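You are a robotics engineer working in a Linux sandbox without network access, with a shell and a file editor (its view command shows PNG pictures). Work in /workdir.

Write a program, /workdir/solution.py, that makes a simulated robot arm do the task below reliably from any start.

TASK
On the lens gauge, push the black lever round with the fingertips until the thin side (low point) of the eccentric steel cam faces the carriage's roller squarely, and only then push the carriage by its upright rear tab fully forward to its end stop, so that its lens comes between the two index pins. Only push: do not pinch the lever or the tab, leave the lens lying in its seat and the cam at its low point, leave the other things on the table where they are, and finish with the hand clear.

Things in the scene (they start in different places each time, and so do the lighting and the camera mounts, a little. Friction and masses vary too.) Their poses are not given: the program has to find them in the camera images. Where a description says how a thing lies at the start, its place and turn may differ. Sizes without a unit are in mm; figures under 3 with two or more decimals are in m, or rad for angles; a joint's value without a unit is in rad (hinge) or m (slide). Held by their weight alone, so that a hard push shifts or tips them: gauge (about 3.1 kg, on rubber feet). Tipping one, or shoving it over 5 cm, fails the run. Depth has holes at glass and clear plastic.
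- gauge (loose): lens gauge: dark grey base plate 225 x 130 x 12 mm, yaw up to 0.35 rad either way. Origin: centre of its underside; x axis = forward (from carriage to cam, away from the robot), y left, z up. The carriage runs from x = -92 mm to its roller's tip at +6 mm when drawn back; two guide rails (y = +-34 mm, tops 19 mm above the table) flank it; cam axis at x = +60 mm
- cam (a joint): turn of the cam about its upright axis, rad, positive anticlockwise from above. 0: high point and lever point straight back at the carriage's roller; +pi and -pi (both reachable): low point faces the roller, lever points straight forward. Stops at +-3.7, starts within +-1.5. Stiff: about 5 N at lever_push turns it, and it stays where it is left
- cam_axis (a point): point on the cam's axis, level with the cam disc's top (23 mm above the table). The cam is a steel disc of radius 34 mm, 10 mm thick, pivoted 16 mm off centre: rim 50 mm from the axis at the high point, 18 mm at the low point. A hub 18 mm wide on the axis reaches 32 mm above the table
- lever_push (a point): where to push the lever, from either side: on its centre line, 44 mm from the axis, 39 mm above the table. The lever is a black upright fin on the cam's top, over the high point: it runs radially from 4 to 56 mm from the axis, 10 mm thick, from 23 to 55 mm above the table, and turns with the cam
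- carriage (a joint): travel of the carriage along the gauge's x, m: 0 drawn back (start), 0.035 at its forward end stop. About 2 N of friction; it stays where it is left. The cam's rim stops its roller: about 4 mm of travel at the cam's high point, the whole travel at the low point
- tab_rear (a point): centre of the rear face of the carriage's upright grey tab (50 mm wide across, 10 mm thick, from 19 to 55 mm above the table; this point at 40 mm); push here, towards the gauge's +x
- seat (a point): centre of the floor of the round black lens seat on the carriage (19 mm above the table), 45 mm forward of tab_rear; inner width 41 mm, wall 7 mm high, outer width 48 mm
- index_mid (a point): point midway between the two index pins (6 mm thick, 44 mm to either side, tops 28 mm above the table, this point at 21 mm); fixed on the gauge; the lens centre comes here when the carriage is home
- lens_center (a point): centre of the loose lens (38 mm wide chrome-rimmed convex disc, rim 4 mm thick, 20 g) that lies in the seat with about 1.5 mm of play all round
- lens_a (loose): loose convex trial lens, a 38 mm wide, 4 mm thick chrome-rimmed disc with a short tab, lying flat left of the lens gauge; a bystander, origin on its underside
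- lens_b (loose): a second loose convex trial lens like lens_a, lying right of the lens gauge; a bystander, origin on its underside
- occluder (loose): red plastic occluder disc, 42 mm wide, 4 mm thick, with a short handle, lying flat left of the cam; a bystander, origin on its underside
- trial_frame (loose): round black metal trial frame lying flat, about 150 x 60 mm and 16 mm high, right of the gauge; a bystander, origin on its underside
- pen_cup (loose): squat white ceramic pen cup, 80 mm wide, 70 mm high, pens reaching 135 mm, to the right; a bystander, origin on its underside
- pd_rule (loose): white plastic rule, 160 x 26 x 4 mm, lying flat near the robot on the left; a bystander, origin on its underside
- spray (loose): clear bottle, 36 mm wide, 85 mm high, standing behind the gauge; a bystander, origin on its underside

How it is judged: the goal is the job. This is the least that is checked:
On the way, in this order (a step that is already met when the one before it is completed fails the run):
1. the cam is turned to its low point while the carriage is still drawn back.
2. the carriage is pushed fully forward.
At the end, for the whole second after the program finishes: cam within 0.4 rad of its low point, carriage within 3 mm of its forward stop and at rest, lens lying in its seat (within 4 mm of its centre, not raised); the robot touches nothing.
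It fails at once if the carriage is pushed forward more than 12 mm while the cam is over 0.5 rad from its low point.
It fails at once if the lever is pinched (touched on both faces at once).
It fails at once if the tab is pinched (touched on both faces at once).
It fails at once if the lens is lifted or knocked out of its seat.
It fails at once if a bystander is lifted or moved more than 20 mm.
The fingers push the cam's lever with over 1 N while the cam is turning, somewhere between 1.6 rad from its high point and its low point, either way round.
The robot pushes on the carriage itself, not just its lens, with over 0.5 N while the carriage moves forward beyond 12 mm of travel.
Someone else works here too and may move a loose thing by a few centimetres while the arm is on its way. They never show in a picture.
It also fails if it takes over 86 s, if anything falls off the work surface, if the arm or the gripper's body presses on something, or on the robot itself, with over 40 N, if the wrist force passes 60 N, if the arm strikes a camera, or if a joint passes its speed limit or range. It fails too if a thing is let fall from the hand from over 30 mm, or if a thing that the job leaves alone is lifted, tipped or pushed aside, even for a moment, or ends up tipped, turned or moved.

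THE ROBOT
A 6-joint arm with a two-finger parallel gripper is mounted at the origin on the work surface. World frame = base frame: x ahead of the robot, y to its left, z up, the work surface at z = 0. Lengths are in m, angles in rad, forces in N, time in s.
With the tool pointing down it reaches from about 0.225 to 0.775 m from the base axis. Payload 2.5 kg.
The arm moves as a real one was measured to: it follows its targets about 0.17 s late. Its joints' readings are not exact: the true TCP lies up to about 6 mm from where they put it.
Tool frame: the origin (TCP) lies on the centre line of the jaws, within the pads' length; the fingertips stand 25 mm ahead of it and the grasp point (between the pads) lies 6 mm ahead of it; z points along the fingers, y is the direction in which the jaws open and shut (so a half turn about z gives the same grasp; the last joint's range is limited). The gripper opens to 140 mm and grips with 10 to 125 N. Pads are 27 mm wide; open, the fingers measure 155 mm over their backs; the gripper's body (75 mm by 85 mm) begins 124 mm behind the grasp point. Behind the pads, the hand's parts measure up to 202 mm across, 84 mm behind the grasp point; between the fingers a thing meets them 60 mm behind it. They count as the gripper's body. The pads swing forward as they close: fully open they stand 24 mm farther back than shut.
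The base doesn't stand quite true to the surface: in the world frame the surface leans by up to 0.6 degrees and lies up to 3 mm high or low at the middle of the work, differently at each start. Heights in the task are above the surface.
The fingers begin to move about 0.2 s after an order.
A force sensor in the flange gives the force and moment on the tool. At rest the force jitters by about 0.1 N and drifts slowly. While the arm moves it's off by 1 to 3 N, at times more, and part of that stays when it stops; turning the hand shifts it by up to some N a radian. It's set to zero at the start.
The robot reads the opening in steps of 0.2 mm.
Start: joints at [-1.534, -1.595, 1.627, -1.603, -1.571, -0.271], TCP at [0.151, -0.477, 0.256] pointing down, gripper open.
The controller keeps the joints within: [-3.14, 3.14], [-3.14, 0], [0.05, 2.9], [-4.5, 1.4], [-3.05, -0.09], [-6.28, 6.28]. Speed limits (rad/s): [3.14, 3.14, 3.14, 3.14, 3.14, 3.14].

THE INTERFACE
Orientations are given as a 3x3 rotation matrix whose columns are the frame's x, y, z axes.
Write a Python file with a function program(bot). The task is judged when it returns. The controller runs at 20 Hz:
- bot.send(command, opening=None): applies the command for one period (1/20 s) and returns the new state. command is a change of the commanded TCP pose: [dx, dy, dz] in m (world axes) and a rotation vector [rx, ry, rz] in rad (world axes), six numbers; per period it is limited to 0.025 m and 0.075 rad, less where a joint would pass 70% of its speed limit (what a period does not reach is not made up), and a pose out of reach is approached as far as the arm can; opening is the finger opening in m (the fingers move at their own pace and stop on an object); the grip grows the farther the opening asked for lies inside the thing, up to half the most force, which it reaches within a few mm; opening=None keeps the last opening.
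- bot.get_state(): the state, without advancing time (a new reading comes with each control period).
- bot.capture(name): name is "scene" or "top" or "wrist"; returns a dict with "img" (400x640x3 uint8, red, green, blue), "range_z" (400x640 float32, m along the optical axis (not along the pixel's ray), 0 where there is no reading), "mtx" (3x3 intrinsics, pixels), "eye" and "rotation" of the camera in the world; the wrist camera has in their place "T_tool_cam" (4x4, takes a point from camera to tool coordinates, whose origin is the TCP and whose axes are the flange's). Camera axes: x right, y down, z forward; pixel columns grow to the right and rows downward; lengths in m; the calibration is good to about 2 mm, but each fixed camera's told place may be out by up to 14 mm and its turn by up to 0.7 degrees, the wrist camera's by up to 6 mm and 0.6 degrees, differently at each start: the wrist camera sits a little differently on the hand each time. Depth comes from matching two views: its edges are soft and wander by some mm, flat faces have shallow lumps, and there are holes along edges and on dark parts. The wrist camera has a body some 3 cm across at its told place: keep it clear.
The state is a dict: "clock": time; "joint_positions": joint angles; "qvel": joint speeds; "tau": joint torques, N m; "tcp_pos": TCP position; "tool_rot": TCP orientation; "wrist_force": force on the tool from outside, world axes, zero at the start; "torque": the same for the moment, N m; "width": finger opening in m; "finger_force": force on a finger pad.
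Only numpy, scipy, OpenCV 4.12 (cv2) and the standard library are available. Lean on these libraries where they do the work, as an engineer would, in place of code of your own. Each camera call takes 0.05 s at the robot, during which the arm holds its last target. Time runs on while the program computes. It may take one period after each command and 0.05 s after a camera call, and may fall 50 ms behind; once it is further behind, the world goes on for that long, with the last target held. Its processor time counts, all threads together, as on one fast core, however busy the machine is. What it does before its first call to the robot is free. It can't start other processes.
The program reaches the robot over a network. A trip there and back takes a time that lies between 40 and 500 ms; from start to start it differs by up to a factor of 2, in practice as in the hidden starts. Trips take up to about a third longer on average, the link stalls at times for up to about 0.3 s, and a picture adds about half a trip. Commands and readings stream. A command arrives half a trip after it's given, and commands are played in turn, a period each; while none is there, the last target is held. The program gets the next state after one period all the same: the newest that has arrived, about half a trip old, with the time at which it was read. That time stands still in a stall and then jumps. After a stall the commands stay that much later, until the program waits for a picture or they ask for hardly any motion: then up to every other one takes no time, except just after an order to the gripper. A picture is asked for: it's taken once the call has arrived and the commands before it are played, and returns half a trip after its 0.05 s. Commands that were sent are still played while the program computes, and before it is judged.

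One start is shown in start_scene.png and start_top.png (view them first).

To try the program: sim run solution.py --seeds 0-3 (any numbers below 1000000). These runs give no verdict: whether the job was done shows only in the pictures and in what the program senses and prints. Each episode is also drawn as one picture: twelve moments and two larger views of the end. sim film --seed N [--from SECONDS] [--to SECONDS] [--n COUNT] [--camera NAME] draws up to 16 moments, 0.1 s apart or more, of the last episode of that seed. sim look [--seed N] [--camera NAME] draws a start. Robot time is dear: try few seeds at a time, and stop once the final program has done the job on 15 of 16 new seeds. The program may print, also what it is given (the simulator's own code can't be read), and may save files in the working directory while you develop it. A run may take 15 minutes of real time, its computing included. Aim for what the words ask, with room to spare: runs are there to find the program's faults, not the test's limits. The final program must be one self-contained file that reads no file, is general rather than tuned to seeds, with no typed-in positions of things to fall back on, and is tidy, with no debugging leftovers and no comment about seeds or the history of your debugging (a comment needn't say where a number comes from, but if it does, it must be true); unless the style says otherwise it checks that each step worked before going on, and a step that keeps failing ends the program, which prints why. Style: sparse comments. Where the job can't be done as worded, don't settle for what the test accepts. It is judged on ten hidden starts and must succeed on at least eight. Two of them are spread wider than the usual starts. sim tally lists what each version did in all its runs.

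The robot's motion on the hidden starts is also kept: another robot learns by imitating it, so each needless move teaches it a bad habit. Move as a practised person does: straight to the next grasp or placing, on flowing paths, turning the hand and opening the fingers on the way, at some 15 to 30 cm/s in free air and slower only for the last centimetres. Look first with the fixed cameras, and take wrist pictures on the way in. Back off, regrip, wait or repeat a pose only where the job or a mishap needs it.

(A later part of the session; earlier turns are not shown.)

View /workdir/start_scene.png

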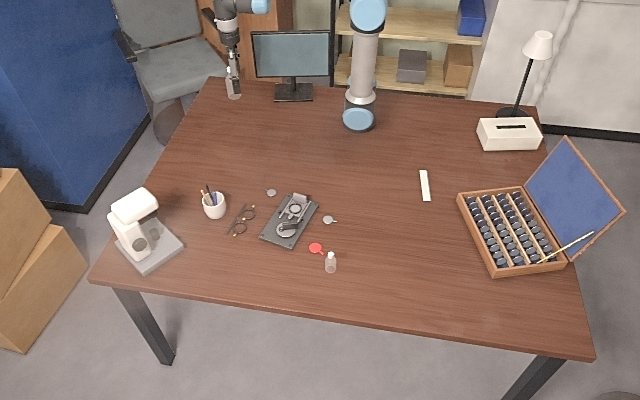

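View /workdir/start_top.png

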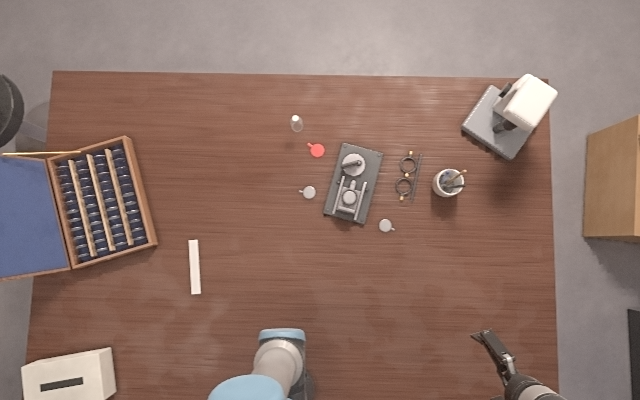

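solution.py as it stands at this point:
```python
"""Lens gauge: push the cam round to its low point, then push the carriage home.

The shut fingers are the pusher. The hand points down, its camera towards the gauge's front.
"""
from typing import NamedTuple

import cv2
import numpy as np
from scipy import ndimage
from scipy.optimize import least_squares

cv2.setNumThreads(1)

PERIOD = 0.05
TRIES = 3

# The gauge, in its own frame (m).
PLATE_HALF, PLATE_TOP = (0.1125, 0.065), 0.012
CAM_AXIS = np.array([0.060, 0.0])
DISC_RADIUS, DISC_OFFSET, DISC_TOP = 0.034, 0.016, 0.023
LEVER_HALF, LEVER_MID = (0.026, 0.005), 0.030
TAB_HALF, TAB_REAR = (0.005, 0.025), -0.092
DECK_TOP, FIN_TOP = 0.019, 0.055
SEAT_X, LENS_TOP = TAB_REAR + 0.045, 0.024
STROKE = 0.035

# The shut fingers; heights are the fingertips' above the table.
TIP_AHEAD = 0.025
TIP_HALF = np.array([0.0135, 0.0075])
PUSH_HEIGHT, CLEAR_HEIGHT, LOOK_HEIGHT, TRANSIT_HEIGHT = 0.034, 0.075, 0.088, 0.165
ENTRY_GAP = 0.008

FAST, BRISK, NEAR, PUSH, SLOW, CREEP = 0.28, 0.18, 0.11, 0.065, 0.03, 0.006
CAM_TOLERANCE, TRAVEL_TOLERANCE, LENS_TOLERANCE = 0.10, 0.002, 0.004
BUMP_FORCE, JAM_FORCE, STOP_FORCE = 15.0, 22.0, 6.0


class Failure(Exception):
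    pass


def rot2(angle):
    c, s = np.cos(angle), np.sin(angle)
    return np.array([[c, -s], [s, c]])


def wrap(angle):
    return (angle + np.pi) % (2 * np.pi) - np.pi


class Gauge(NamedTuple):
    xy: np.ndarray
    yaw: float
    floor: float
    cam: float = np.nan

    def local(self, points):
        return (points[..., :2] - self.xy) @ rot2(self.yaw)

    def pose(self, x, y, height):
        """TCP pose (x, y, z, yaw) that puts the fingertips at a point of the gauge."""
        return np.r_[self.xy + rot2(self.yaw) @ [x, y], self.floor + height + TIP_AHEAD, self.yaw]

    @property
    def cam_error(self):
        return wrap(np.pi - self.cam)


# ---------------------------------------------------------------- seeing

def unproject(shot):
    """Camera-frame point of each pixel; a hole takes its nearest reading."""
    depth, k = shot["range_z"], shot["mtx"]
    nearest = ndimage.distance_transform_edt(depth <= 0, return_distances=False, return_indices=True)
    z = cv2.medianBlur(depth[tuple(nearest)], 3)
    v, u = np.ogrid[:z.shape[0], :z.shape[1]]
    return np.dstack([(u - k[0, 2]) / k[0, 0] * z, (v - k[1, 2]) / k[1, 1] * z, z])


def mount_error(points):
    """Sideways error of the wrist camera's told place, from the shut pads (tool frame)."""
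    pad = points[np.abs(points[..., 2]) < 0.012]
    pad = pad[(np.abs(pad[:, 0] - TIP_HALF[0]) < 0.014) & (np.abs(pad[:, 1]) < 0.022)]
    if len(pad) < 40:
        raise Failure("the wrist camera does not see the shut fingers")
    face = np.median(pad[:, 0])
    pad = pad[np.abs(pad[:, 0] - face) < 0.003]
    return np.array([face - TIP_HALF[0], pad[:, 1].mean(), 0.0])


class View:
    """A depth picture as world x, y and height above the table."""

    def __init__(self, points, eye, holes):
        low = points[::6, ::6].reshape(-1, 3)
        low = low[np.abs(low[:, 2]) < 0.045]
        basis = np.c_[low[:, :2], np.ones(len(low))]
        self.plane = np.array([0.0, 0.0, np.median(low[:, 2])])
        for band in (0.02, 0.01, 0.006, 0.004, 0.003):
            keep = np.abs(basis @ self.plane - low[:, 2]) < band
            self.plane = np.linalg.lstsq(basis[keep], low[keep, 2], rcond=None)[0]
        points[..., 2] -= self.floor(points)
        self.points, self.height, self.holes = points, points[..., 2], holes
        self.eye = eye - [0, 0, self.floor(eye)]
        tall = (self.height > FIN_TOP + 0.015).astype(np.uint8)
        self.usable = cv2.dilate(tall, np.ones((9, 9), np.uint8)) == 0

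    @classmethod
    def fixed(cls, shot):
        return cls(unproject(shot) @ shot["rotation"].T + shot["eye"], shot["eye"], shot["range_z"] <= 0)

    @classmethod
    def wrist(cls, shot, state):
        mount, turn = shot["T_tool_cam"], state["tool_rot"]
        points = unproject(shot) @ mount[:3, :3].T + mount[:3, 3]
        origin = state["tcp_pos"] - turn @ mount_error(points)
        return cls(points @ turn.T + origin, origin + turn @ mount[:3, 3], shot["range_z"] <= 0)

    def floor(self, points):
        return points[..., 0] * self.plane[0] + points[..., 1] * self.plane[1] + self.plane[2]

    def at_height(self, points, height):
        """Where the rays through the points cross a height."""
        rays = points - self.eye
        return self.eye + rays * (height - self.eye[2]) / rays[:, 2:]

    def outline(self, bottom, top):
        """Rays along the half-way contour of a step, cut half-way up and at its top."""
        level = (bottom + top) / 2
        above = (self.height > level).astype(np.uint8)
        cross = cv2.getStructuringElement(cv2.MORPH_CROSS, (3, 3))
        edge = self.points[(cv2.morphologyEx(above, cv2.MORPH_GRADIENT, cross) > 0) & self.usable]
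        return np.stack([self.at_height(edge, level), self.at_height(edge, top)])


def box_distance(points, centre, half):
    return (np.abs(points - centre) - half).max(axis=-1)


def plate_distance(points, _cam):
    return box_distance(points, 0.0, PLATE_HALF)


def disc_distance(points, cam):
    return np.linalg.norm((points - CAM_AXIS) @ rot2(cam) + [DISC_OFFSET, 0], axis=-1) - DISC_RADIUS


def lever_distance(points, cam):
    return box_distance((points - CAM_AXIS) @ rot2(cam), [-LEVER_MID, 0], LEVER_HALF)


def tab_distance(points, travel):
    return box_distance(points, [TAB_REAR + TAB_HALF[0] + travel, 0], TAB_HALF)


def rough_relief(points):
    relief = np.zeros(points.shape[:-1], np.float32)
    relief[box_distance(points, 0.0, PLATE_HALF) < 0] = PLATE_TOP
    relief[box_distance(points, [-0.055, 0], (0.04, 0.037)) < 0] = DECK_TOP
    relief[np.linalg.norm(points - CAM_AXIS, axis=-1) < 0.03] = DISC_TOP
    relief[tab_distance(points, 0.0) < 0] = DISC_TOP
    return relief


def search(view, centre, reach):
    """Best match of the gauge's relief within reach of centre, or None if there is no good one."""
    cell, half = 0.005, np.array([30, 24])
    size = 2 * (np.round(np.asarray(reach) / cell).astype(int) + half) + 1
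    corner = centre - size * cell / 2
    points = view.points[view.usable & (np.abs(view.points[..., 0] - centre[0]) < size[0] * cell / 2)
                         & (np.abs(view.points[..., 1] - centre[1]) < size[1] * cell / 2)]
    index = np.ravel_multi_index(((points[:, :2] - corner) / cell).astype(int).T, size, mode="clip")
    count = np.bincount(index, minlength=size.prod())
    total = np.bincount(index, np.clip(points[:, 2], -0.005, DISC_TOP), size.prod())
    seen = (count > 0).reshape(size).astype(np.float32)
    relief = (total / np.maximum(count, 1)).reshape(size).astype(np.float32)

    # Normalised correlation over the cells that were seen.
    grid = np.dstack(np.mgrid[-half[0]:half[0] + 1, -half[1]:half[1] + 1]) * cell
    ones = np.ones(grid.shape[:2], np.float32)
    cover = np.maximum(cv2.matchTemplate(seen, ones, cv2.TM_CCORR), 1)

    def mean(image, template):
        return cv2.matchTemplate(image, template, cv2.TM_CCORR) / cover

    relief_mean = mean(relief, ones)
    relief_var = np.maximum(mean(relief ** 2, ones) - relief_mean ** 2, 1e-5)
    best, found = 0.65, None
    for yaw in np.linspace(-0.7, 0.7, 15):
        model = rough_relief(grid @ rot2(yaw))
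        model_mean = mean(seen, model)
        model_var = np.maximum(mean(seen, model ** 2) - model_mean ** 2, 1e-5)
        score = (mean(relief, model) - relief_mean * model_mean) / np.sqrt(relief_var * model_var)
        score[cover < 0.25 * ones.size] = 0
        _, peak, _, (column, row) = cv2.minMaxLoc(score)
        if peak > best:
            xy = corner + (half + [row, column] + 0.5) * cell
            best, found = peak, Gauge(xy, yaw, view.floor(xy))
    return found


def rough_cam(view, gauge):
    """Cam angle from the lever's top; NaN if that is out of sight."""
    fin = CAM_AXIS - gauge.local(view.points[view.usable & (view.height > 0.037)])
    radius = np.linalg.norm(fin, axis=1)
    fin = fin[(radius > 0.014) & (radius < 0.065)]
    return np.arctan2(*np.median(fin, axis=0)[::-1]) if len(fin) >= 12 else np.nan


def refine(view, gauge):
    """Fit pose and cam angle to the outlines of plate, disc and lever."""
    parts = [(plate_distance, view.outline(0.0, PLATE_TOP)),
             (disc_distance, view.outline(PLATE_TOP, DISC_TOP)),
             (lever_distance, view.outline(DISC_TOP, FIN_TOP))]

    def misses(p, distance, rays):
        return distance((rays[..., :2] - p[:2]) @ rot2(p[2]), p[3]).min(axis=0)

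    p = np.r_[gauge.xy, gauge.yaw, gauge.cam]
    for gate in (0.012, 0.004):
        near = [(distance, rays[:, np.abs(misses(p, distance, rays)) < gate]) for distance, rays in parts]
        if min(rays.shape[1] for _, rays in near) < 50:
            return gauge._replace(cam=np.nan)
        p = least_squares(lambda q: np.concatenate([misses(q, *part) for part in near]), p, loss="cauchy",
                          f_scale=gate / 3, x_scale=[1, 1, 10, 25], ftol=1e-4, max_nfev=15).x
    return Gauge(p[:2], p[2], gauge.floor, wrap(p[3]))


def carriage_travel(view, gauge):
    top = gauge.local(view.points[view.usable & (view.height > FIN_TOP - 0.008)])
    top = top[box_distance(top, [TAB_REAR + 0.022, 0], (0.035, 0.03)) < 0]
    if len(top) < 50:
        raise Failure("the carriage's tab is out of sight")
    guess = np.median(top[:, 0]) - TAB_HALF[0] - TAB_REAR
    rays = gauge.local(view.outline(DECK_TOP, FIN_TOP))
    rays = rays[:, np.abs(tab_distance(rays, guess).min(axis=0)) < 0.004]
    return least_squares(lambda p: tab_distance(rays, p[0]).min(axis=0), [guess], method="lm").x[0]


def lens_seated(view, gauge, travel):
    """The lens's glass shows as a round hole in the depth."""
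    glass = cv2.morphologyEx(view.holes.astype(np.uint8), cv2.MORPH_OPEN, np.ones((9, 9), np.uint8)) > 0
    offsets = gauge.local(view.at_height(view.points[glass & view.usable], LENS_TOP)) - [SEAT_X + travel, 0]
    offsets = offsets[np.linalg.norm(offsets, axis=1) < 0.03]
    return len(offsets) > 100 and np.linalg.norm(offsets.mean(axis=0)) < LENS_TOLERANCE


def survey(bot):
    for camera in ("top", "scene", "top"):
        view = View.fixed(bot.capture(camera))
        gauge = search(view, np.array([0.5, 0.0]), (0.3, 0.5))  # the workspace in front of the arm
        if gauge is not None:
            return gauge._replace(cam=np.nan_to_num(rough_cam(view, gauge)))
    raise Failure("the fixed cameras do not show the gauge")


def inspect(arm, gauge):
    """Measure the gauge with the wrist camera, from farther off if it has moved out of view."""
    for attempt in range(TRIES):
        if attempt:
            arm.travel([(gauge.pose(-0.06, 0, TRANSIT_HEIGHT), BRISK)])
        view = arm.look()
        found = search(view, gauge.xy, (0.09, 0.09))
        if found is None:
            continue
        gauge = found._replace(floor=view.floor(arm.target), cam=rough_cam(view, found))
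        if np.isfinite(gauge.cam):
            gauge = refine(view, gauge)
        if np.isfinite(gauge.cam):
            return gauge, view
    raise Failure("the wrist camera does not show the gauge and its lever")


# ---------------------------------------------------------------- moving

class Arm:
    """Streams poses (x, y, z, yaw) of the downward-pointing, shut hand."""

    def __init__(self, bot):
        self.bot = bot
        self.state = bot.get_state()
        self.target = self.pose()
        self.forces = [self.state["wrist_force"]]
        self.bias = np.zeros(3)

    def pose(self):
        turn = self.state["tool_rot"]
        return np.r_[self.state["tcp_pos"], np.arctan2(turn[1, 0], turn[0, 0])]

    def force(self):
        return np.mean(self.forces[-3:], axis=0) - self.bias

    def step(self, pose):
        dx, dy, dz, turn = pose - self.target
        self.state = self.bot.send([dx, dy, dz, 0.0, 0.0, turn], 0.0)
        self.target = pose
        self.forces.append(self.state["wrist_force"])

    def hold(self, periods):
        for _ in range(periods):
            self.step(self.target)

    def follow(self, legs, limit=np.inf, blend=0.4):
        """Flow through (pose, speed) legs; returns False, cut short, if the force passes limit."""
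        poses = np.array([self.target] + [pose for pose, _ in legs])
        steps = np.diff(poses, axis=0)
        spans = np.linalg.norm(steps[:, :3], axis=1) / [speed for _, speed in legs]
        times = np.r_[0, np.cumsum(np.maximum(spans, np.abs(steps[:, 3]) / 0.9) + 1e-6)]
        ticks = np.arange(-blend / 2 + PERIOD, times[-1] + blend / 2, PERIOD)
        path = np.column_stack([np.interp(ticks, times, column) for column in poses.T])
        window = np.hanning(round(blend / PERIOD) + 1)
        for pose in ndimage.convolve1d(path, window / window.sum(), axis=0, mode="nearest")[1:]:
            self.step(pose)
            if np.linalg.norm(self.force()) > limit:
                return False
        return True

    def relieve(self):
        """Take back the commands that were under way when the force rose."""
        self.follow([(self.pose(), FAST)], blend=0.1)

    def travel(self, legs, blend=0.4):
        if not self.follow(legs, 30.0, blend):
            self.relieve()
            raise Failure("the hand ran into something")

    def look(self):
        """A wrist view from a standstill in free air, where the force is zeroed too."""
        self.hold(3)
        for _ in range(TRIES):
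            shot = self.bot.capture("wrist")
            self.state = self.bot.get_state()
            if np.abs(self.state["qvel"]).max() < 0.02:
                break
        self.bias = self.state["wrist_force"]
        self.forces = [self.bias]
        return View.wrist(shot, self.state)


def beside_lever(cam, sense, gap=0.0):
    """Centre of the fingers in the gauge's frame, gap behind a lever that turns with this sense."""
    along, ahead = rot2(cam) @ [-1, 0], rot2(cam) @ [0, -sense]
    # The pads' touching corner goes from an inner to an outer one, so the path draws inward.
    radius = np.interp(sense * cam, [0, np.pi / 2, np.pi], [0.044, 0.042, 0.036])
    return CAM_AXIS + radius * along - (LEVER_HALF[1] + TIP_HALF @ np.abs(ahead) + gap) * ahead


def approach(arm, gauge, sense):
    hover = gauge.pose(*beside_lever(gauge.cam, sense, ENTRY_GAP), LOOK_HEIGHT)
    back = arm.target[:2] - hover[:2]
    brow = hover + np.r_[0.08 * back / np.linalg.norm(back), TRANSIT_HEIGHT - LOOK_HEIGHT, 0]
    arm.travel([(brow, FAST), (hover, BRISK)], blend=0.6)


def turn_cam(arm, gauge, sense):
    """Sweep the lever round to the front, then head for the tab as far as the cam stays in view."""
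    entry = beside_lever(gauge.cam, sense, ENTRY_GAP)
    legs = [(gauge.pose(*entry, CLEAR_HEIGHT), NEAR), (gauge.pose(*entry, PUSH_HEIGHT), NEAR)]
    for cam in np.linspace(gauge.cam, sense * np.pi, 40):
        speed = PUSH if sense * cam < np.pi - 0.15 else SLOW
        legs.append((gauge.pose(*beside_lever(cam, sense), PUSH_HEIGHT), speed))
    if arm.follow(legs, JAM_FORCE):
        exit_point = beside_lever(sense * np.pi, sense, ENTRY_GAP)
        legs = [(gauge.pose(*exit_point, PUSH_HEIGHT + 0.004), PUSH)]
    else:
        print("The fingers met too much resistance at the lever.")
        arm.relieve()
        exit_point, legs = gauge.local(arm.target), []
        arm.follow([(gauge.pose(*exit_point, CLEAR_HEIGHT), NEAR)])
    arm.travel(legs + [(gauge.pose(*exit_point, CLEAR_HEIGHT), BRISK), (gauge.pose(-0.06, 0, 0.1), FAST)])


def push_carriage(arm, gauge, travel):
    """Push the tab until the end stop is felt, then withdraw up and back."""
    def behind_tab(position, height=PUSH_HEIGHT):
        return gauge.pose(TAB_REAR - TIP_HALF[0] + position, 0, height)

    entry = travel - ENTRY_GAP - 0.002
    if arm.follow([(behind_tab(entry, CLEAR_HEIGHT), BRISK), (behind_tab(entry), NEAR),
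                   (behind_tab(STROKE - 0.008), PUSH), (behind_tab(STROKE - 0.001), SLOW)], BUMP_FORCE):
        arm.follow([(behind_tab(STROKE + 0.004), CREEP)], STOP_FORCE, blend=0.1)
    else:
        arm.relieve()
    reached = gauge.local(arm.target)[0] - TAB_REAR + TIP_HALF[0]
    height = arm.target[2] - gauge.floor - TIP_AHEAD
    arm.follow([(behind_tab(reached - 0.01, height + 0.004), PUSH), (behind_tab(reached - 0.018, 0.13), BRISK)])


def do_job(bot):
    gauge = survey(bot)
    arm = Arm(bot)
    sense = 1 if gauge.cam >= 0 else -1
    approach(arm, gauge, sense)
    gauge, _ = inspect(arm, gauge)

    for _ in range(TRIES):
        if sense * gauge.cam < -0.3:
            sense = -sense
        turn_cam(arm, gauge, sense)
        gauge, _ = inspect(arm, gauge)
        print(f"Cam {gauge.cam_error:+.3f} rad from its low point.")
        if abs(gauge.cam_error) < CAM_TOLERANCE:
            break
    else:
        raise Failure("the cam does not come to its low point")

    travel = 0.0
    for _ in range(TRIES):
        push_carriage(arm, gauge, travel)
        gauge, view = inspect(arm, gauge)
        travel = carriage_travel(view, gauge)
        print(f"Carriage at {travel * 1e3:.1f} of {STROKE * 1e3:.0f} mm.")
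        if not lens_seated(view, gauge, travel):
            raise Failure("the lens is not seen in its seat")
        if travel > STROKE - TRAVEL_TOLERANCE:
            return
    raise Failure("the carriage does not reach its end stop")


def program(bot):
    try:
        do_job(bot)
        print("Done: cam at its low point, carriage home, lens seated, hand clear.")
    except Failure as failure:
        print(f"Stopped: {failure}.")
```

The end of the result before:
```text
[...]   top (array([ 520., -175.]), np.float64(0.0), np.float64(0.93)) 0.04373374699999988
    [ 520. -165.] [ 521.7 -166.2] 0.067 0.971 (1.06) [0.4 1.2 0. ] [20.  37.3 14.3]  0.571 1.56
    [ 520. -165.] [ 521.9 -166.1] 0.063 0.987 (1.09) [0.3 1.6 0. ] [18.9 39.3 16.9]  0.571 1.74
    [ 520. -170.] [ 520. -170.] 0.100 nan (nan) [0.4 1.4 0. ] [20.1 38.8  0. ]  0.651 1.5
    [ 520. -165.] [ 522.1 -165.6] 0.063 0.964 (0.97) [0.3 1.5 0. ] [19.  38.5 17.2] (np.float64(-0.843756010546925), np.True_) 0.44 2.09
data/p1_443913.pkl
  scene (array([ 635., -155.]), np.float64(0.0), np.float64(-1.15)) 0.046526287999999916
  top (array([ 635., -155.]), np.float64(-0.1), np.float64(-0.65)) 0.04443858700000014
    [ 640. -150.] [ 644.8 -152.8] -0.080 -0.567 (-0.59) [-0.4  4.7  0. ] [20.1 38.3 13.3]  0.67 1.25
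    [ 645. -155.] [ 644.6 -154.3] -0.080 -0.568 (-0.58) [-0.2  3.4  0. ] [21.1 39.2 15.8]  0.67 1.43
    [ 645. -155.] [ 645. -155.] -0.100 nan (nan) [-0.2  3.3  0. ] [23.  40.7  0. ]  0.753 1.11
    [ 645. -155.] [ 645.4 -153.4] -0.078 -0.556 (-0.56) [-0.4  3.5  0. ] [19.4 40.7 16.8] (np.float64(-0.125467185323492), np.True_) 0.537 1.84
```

```bash
cd /workdir; cat > wrap.txt <<'E'

import pickle
_program=program
class Rec:
    def __init__(s,b): s.b=b;s.log=[];s.shots=[];s.c=np.zeros(6)
    def get_state(s): return s.b.get_state()
    def send(s,c,o=None):
        r=s.b.send(c,o);s.c=s.c+c;s.log.append((s.c,r));return r
    def capture(s,n):
        r=s.b.capture(n);s.shots.append((n,r,s.b.get_state(),len(s.log)));return r
def program(bot):
    r=Rec(bot);s0=bot.get_state()
    try:_program(r)
    finally:
        f='data/r_%d.pkl'%(int(abs(r.shots[0][1]['eye'][0])*1e6));print(f)
        pickle.dump((s0,r.log,r.shots),open(f,'wb'))
E
cat solution.py wrap.txt > dbg.py; sim run dbg.py --seeds 5-7
```

```text
seed 5: ran (15.32 s, 0.31 s of it while the program computed)
  peaks (forces smoothed over 0.04 s; joint_speed as a share of its limit): {'wrist_N': 28.69, 'joint_speed': 0.23}
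  printed:
    Cam -0.045 rad from its low point.
    Carriage at 34.9 of 35 mm.
    Done: cam at its low point, carriage home, lens seated, hand clear.
    data/r_412191.pkl
seed 6: ran (14.77 s, 0.28 s of it while the program computed)
  peaks (forces smoothed over 0.04 s; joint_speed as a share of its limit): {'wrist_N': 21.45, 'joint_speed': 0.26}
  printed:
    Cam -0.067 rad from its low point.
    Carriage at 34.8 of 35 mm.
    Done: cam at its low point, carriage home, lens seated, hand clear.
    data/r_443913.pkl
seed 7: ran (15.01 s, 0.31 s of it while the program computed)
  peaks (forces smoothed over 0.04 s; joint_speed as a share of its limit): {'wrist_N': 21.99, 'joint_speed': 0.27}
  printed:
    Cam -0.084 rad from its low point.
    Carriage at 34.7 of 35 mm.
    Done: cam at its low point, carriage home, lens seated, hand clear.
    data/r_387536.pkl
seed 5 drawn, picture: /workdir/pics/film_11_5.png
seed 6 drawn, picture: /workdir/pics/film_11_6.png
seed 7 drawn, picture: /workdir/pics/film_11_7.png
3 run
```

```bash
cd /workdir; cat > an.py <<'E'
from solution import *
import pickle,sys
np.set_printoptions(precision=1,suppress=True,linewidth=200)
step=int(sys.argv[1])
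for f in sys.argv[2:]:
    s0,log,shots=pickle.load(open(f,'rb'));print(f)
    g=search(View.fixed(shots[0][1]),np.array([.5,0]),(.3,.5));G=[];print(' top',g.xy*1e3)
    for n,c,s,i in shots[1:]:
        v=View.wrist(c,s);h=search(v,g.xy,(.09,.09));g=refine(v,h._replace(cam=rough_cam(v,h),floor=v.floor(s['tcp_pos'])));G.append((i,g,s['wrist_force']));T=c['T_tool_cam']
        print(' ',i,s['clock'],g.xy*1e3,'%.3f %.3f'%(g.yaw,g.cam),mount_error(unproject(c)@T[:3,:3].T+T[:3,3])*1e3,'floor %.1f qv %.3f'%(g.floor*1e3,abs(s['qvel']).max()))
    if step:
      for i in range(G[0][0],len(log),step):
        _,g,b=[x for x in G if x[0]<=i][-1];c,s=log[i]
        if s['tcp_pos'][2]-g.floor<.085:print(i,'%.2f'%s['clock'],g.local(s0['tcp_pos']+c[:3])*1e3,g.local(s['tcp_pos'])*1e3,'%.1f'%((s['tcp_pos'][2]-g.floor-.025)*1e3),g.local(s['wrist_force'][:2]-b[:2]+g.xy),'%.1f'%(s['wrist_force']-b)[2],s['width'])
E
python3 an.py 2 data/r_412191.pkl data/r_387536.pkl;python3 an.py 0 data/r_443913.pkl; sim film --seed 5 --from 4.5 --to 15 --n 16 --camera wrist
```

View /workdir/pics/film_11_5.png

```text
data/r_412191.pkl
 top [565.  95.]
  70 4.4 [566.4  93.3] -0.147 -0.147 [4.7 3.4 0. ] floor 1.2 qv 0.004
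  160 9.2833 [564.4  93.1] -0.147 -3.101 [4.5 3.3 0. ] floor 2.0 qv 0.028
  160 9.6833 [565.7  92.9] -0.148 -3.097 [4.7 3.1 0. ] floor 2.0 qv 0.004
  233 13.8 [566.8  93.2] -0.149 -3.094 [4.8 3.4 0. ] floor 3.1 qv 0.013
84 5.24 [13.9 -5.8] [ 13.4 -15.8] 57.1 [-0.2 -0.2] 0.2 0.0
86 5.33 [13.5  0.6] [ 13.4 -15.6] 49.7 [0.5 0.2] -0.3 0.0
88 5.44 [13.7  7.1] [ 13.6 -14.2] 41.1 [-0.3 -0.4] -1.2 0.0
90 5.53 [14.9 13.4] [ 13.7 -11. ] 36.9 [ 0.2 -0.6] -1.1 0.0
92 5.64 [17.1 19.5] [13.9 -6.1] 35.1 [-3.9 -8.9] 8.1 -0.0
94 5.74 [20.2 25.1] [14.3 -0.4] 34.9 [ 0.7 -9.2] 6.6 -0.0
96 5.84 [24.1 30.2] [14.8  5.6] 34.6 [  1.7 -10.3] 2.1 -0.0
98 5.93 [28.8 34.7] [15.6 11.4] 34.2 [-0.6 -9.6] 0.7 -0.0
100 6.04 [34.2 38.3] [17.6 18. ] 34.0 [-1.1 -8.9] -0.4 -0.0
102 6.14 [39.9 41.2] [20.4 23.7] 33.8 [-2.9 -7.6] -0.5 -0.0
104 6.23 [46.  43.3] [23.8 28.4] 33.7 [-4.2 -7.4] -0.7 -0.0
106 6.32 [52.4 44.6] [27.5 32.3] 33.7 [-5.  -6.4] -0.8 -0.0
108 6.42 [58.8 44.9] [33.  36.6] 33.7 [-4.8 -5.5] -1.0 -0.0
110 6.54 [65.2 44.1] [39.5 40.2] 33.6 [-5.1 -4.7] -1.2 -0.0
112 6.64 [71.4 42.2] [45.3 42.2] 33.5 [-7.7 -5.2] 0.6 0.0
114 6.73 [77.2 39.4] [50.9 43.5] 33.5 [-8.7 -4.6] 0.7 0.0
116 6.83 [82.4 35.6] [57.2 44. ] 33.4 [-8.3 -3. ] -0.7 0.0
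118 6.93 [87.  31.1] [63.5 43.5] 33.5 [-8.4 -1.3] -0.8 0.0
120 7.04 [90.7 25.9] [70.1 41.8] 33.5 [-7.9  0.1] -0.2 0.0
122 7.14 [93.3 21. ] [75.9 39.2] 33.4 [-8.2  0.7] -0.6 -0.0
124 7.23 [94.8 17.2] [80.6 35.9] 33.4 [-7.6  1.7] -0.6 -0.0
126 7.32 [95.5 14.5] [84.5 32.4] 33.5 [-7.3  2.9] -0.2 -0.0
128 7.42 [95.9 12.9] [88.5 27.7] 33.5 [-6.7  3.2] -0.5 -0.0
130 7.53 [96.  12.5] [91.8 22.3] 33.5 [-5.4  3.9] -0.7 -0.0
132 7.63 [96.  12.6] [93.5 18.6] 33.6 [-4.9  4. ] -0.9 -0.0
134 7.73 [96.  14.1] [94.5 15.9] 33.6 [-4.3  4.3] -1.3 -0.0
136 7.82 [96.  17.6] [95.  14.4] 33.6 [-4.2  4.1] -1.5 -0.0
138 7.94 [95.9 20. ] [95.3 13.5] 33.7 [-3.6  4.1] -1.4 -0.0
140 8.03 [92.6 20.1] [95.4 13.7] 33.9 [-2.2  2.9] -2.5 -0.0
142 8.14 [78.  18.1] [95.9 14.9] 35.8 [ 0.1 -0.1] -1.5 -0.0
144 8.22 [53.  14.8] [95.8 16.9] 39.5 [-0.2 -0.3] -2.4 -0.0
146 8.34 [25.6 11.2] [94.9 19.2] 52.2 [0.6 0.8] -1.3 -0.0
180 10.82 [-103.3    0. ] [-114.3    0.1] 55.4 [-0.5  0.7] 0.1 -0.0
182 10.93 [-96.8   0. ] [-114.3   -0. ] 45.0 [-1.2  0.2] -0.1 -0.0
184 11.02 [-90.3   0. ] [-112.5    0. ] 39.4 [-1.3  0.1] 0.1 -0.0
186 11.13 [-84.   0.] [-107.4    0. ] 35.5 [-1.1  0.4] -0.1 -0.0
188 11.22 [-78.7   0. ] [-102.7    0. ] 34.6 [-3.1 -0.1] 1.8 -0.0
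190 11.33 [-75.   0.] [-95.6   0. ] 34.2 [-2.8 -0.2] 1.8 -0.0
192 11.42 [-72.6   0. ] [-90.5   0. ] 34.1 [-3.2  0.4] 2.1 -0.0
194 11.53 [-71.6   0. ] [-83.6   0. ] 34.0 [-2.9 -0.2] 2.2 -0.0
196 11.62 [-71.5   0. ] [-79.2   0. ] 34.0 [-2.6  0. ] 2.3 -0.0
198 11.68 [-70.9   0. ] [-76.9   0. ] 34.0 [-2.6 -0.4] 2.2 -0.0
200 11.83 [-70.3   0. ] [-73.1   0. ] 34.0 [-3.1  0. ] 1.9 -0.0
202 11.93 [-69.7   0. ] [-72.2   0. ] 34.0 [-2.8  0.1] 1.8 -0.0
204 12.03 [-69.1   0. ] [-71.5   0. ] 34.0 [-2.9 -0.2] 2.1 -0.0
206 12.12 [-68.5   0. ] [-71.   0.] 34.0 [-2.8 -0.1] 1.8 -0.0
208 12.23 [-67.9   0. ] [-70.5   0. ] 34.0 [-7.1 -0.3] 5.5 0.0
210 12.33 [-67.7   0. ] [-70.4   0. ] 33.9 [-13.2  -1. ] 10.5 0.0
212 12.43 [-69.3   0. ] [-70.2   0. ] 33.9 [-18.5  -1.6] 14.8 0.0
214 12.53 [-73.4   0. ] [-70.   0.] 33.9 [-23.3  -2.2] 18.9 0.0
216 12.59 [-77.4   0. ] [-69.6   0.1] 33.9 [-18.9  -1.5] 15.1 0.0
218 12.72 [-79.7   0. ] [-69.5   0.1] 34.1 [-11.5  -0.7] 6.3 0.0
220 12.82 [-81.3   0. ] [-70.4   0. ] 35.1 [-0.3  0.5] -0.3 -0.0
222 12.92 [-82.8   0. ] [-73.6  -0. ] 39.0 [-0.4 -0.1] -1.5 -0.0
224 13.03 [-84.3   0. ] [-77.  -0.] 49.1 [-1.4  0.2] -1.4 -0.0
data/r_387536.pkl
 top [640.  90.]
  74 4.3667 [644.7  85.6] -0.181 -0.693 [-0.6  0.2  0. ] floor 7.4 qv 0.011
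  159 9.1083 [642.2  85.4] -0.181 -3.058 [-0.5  0.2  0. ] floor 8.0 qv 0.010
  236 13.5167 [644.1  85.9] -0.180 -3.063 [-0.5  0.2  0. ] floor 9.8 qv 0.016
90 5.29 [16.6 18.6] [9.3 6.4] 53.2 [-0.7 -0.4] -0.4 0.0
92 5.40 [19.7 24.3] [10.   7.3] 43.6 [-0.  0.] -0.8 0.0
94 5.50 [23.5 29.5] [11.4  9.2] 37.9 [-0.7 -0. ] -0.3 0.0
96 5.60 [28. 34.] [13.6 13. ] 35.3 [-6.1 -5. ] 5.5 -0.0
98 5.69 [33.3 37.8] [16.3 17.1] 34.8 [-2.9 -6.9] 5.5 -0.0
100 5.79 [39.  40.8] [19.4 22.1] 34.3 [-3.1 -7.8] 1.6 -0.0
102 5.91 [45.  43.1] [23.6 28.1] 33.9 [-3.9 -7.2] 0.4 -0.0
104 5.99 [51.3 44.5] [27.2 31.9] 33.8 [-4.2 -6.8] 0.0 -0.0
106 6.09 [57.8 44.9] [32.2 35.9] 33.6 [-4.9 -5.8] -0.7 -0.0
108 6.19 [64.2 44.3] [37.6 39.2] 33.6 [-5.6 -4.7] -0.7 -0.0
110 6.30 [70.4 42.6] [43.9 41.8] 33.6 [-8.5 -5.7] 1.1 0.0
112 6.38 [76.3 39.9] [48.5 43. ] 33.5 [-8.4 -4.5] 0.3 0.0
114 6.47 [81.6 36.3] [54.8 43.9] 33.5 [-8.6 -3.1] 0.7 0.0
116 6.61 [86.3 31.9] [63.1 43.6] 33.5 [-7.8 -1.6] 1.0 0.0
118 6.71 [90.2 26.8] [69.3 42.1] 33.5 [-8.1  0.1] -0.4 0.0
120 6.78 [92.8 22.1] [73.6 40.4] 33.5 [-8.   0.2] -0.1 0.0
122 6.90 [94.3 18.6] [79.9 36.6] 33.5 [-7.9  1.7] -0.3 -0.0
124 6.99 [95.2 15.7] [84.2 32.8] 33.5 [-7.5  2.1] -0.0 -0.0
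126 7.09 [95.8 13.5] [88.2 28.2] 33.5 [-6.9  3.3] -0.7 -0.0
128 7.19 [96.  12.6] [91.1 23.8] 33.5 [-5.9  3.7] -0.3 -0.0
130 7.27 [96.  12.5] [92.6 21. ] 33.5 [-5.4  4.1] -0.3 -0.0
132 7.40 [96.  13.1] [94.2 16.9] 33.6 [-5.   4.4] -1.1 -0.0
134 7.48 [96.  15.8] [94.8 15.1] 33.6 [-4.5  4.3] -1.2 -0.0
136 7.58 [96.  19.1] [95.2 13.9] 33.6 [-4.3  4.2] -1.0 -0.0
138 7.69 [95.2 20.3] [95.3 13.7] 33.7 [-3.1  4.1] -2.3 -0.0
140 7.80 [87.  19.3] [95.8 14.6] 35.3 [0.  0.4] -0.4 -0.0
142 7.90 [66.3 16.6] [95.8 17.1] 40.0 [-0.4  0.4] -1.7 -0.0
144 8.01 [39.3 13. ] [95.6 19.2] 49.9 [-0.2 -0.1] -0.5 -0.0
146 8.10 [11.9  9.4] [92.9 19.6] 59.7 [0.6 0.9] -0.8 -0.0
180 10.30 [-100.7   -0. ] [-114.5    0.1] 53.0 [-0.6 -0. ] 0.5 -0.0
182 10.39 [-94.2  -0. ] [-114.2   -0. ] 44.5 [-1.2 -1.1] 0.7 -0.0
184 10.50 [-87.7  -0. ] [-111.4   -0. ] 37.9 [-0.7 -0.8] 0.3 -0.0
186 10.59 [-81.6  -0. ] [-107.    0.] 35.4 [-0.6 -0.2] 0.6 -0.0
188 10.68 [-77.  -0.] [-101.8    0. ] 34.5 [-4.4 -0.7] 3.2 0.0
190 10.80 [-73.9   0. ] [-94.3  -0. ] 34.2 [-3.7 -1.1] 2.3 0.0
192 10.90 [-72.1   0. ] [-88.  -0.] 34.1 [-2.9 -0.9] 2.5 0.0
194 10.99 [-71.5   0. ] [-82.8  -0.1] 34.1 [-2.1 -0.9] 2.2 0.0
196 11.10 [-71.2   0. ] [-77.8  -0.1] 34.1 [-2.8 -1. ] 1.7 0.0
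198 11.19 [-70.6   0. ] [-74.9  -0.1] 34.0 [-2.9 -1. ] 2.4 0.0
200 11.28 [-70.   0.] [-73.   -0.1] 34.0 [-2.5 -1.6] 2.0 0.0
202 11.35 [-69.4   0. ] [-72.3  -0.1] 34.0 [-2.6 -1.6] 2.2 0.0
204 11.37 [-68.8   0. ] [-72.2  -0.1] 34.0 [-2.6 -1.6] 2.0 0.0
206 11.37 [-68.2   0. ] [-72.2  -0.1] 34.0 [-2.6 -1.6] 2.0 0.0
208 11.68 [-67.6   0. ] [-70.4  -0.1] 34.0 [-2.4 -1.9] 2.2 0.0
210 11.80 [-67.   0.] [-70.2  -0.1] 34.0 [-2.4 -2. ] 2.3 0.0
212 11.88 [-66.5   0. ] [-69.9  -0.1] 34.0 [-2.8 -1.6] 2.1 0.0
214 11.93 [-67.1   0. ] [-69.8  -0.1] 34.0 [-2.2 -1.7] 2.1 0.0
216 12.09 [-70.1   0. ] [-68.9  -0.1] 34.0 [-3.2 -1.9] 3.0 0.0
218 12.20 [-74.5   0. ] [-68.7  -0.1] 34.0 [-9.5 -2.5] 7.4 0.0
220 12.28 [-77.6   0. ] [-68.5  -0.1] 34.0 [-13.6  -3. ] 10.5 0.0
222 12.40 [-79.4   0. ] [-68.3  -0.1] 33.9 [-18.4  -3.6] 13.8 0.0
224 12.49 [-80.9   0. ] [-68.6  -0. ] 34.1 [-10.3  -2.5] 4.5 0.0
226 12.59 [-82.5  -0. ] [-69.7  -0. ] 35.5 [-0.1 -0.4] -1.0 0.0
228 12.70 [-83.8   0. ] [-73.4  -0. ] 40.7 [-0.7 -0.6] -0.8 0.0
230 12.78 [-84.4   0. ] [-75.7  -0. ] 48.1 [-0.4 -0.7] -1.0 0.0
data/r_443913.pkl
 top [ 635. -155.]
  63 3.9917 [ 645.6 -154.1] -0.078 -0.562 [-0.4  3.   0. ] floor 8.3 qv 0.005
  150 8.875 [ 643.1 -154. ] -0.078 -3.074 [-0.2  3.3  0. ] floor 9.2 qv 0.009
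  227 13.275 [ 644.9 -153.4] -0.079 -3.069 [-0.2  3.4  0. ] floor 11.4 qv 0.013
picture: /workdir/pics/part_0_5.png
```

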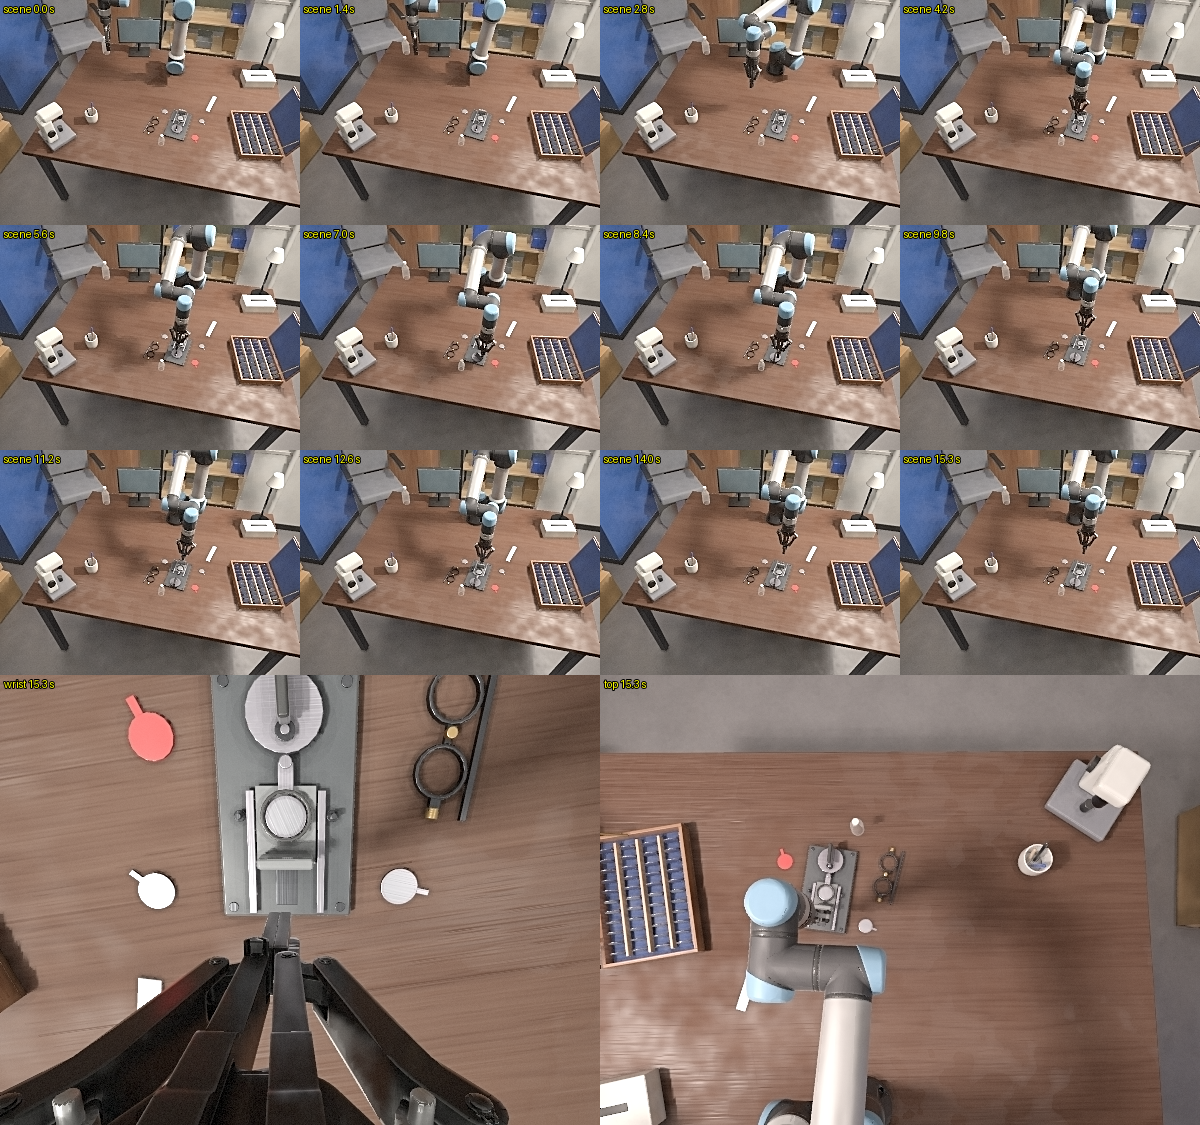

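```bash
cd /workdir; python3 - <<'E'
s=open('solution.py').read()
def r(a,b):
    global s
    assert s.count(a)==1,a
    s=s.replace(a,b)
r("0.034, 0.075, 0.088, 0.165\nENTRY_GAP = 0.008\n","0.034, 0.075, 0.098, 0.165\nENTRY_GAP = 0.008\nCAM_OVERRUN = 0.06  # rad, makes up for the arm's lag and give\n")
r("0.03, 0.006\n","0.03, 0.0015\n")
r("15.0, 22.0, 6.0","18.0, 25.0, 7.0")
r("self.hold(3)","self.hold(5)")
r("""    hover = gauge.pose(*beside_lever(gauge.cam, sense, ENTRY_GAP), LOOK_HEIGHT)
""",'''    """Stay above the pens, then drop to just short of the lever, with all of the cam in view."""
    x, y = beside_lever(gauge.cam, sense, ENTRY_GAP)
    hover = gauge.pose(x - 0.02, y, LOOK_HEIGHT)
''')
r("(gauge.pose(*entry, CLEAR_HEIGHT), NEAR)","(gauge.pose(*entry, CLEAR_HEIGHT), BRISK)")
r("gauge.cam, sense * np.pi, 40)","gauge.cam, sense * (np.pi + CAM_OVERRUN), 40)")
r("np.pi - 0.15","np.pi - 0.1")
r("gauge.pose(-0.06, 0, 0.1), FAST","gauge.pose(-0.06, 0, LOOK_HEIGHT), FAST")
r("(behind_tab(STROKE - 0.008), PUSH), (behind_tab(STROKE - 0.001), SLOW)","(behind_tab(STROKE - 0.006), PUSH), (behind_tab(STROKE + 0.0003), SLOW)")
r("""        if travel > STROKE""","""        if abs(gauge.cam_error) > 2 * CAM_TOLERANCE:
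            raise Failure("the cam has left its low point")
        if travel > STROKE""")
open('solution.py','w').write(s)
E
cat solution.py wrap.txt > dbg.py; rm data/r_*; sim run dbg.py --seeds 0-3; python3 an.py 0 data/r_*
```

```text
seed 0: ran (14.92 s, 0.29 s of it while the program computed)
  peaks (forces smoothed over 0.04 s; joint_speed as a share of its limit): {'wrist_N': 10.95, 'joint_speed': 0.27}
  printed:
    Cam -0.051 rad from its low point.
    Carriage at 35.3 of 35 mm.
    Done: cam at its low point, carriage home, lens seated, hand clear.
    data/r_424543.pkl
seed 1: ran (15.5 s, 0.3 s of it while the program computed)
  peaks (forces smoothed over 0.04 s; joint_speed as a share of its limit): {'wrist_N': 11.04, 'joint_speed': 0.25}
  printed:
    Cam -0.029 rad from its low point.
    Carriage at 35.0 of 35 mm.
    Done: cam at its low point, carriage home, lens seated, hand clear.
    data/r_406066.pkl
seed 2: ran (13.84 s, 0.25 s of it while the program computed)
  peaks (forces smoothed over 0.04 s; joint_speed as a share of its limit): {'wrist_N': 13.44, 'joint_speed': 0.22}
  printed:
    Cam +0.006 rad from its low point.
    Carriage at 35.1 of 35 mm.
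    Done: cam at its low point, carriage home, lens seated, hand clear.
    data/r_412174.pkl
seed 3: ran (14.24 s, 0.29 s of it while the program computed)
  peaks (forces smoothed over 0.04 s; joint_speed as a share of its limit): {'wrist_N': 12.42, 'joint_speed': 0.21}
  printed:
    Cam +0.005 rad from its low point.
    Carriage at 33.6 of 35 mm.
    Done: cam at its low point, carriage home, lens seated, hand clear.
    data/r_415368.pkl
seed 0 drawn, picture: /workdir/pics/film_15_0.png
seed 1 drawn, picture: /workdir/pics/film_15_1.png
seed 2 drawn, picture: /workdir/pics/film_15_2.png
seed 3 drawn, picture: /workdir/pics/film_15_3.png
4 run
data/r_406066.pkl
 top [595.  70.]
  71 4.125 [609.8  50.4] 0.322 0.437 [-2.2 -2.5  0. ] floor 5.0 qv 0.002
  163 9.1333 [608.5  49.7] 0.326 -3.113 [-2.1 -2.5  0. ] floor 5.2 qv 0.004
  253 14.0083 [609.6  50.4] 0.325 -3.111 [-2.1 -2.5  0. ] floor 5.8 qv 0.008
data/r_412174.pkl
 top [530.  40.]
  65 3.875 [526.3  32.8] -0.284 1.181 [-4.1  2.6  0. ] floor 2.1 qv 0.003
  147 8.3583 [526.   33.5] -0.283 3.136 [-4.1  2.7  0. ] floor 2.3 qv 0.004
  220 12.3917 [527.   33.2] -0.283 -3.141 [-4.2  2.8  0. ] floor 2.6 qv 0.007
data/r_415368.pkl
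 top [ 520. -175.]
  55 3.475 [ 521.9 -166.6] 0.064 0.983 [0.3 0.8 0. ] floor 2.9 qv 0.004
  139 8.1 [ 520.5 -165.8] 0.066 3.137 [0.3 1.1 0. ] floor 2.5 qv 0.009
  222 12.7583 [ 522.3 -165.3] 0.063 -3.141 [0.4 1.3 0. ] floor 2.5 qv 0.005
data/r_424543.pkl
 top [ 650. -130.]
  65 3.7583 [ 649.2 -135.2] -0.330 0.233 [-3.  3.  0.] floor 9.3 qv 0.004
  159 8.8583 [ 648.1 -134.8] -0.327 -3.091 [-2.7  3.1  0. ] floor 9.3 qv 0.007
  244 13.475 [ 649.5 -135. ] -0.328 -3.079 [-2.8  3.1  0. ] floor 9.7 qv 0.007
```

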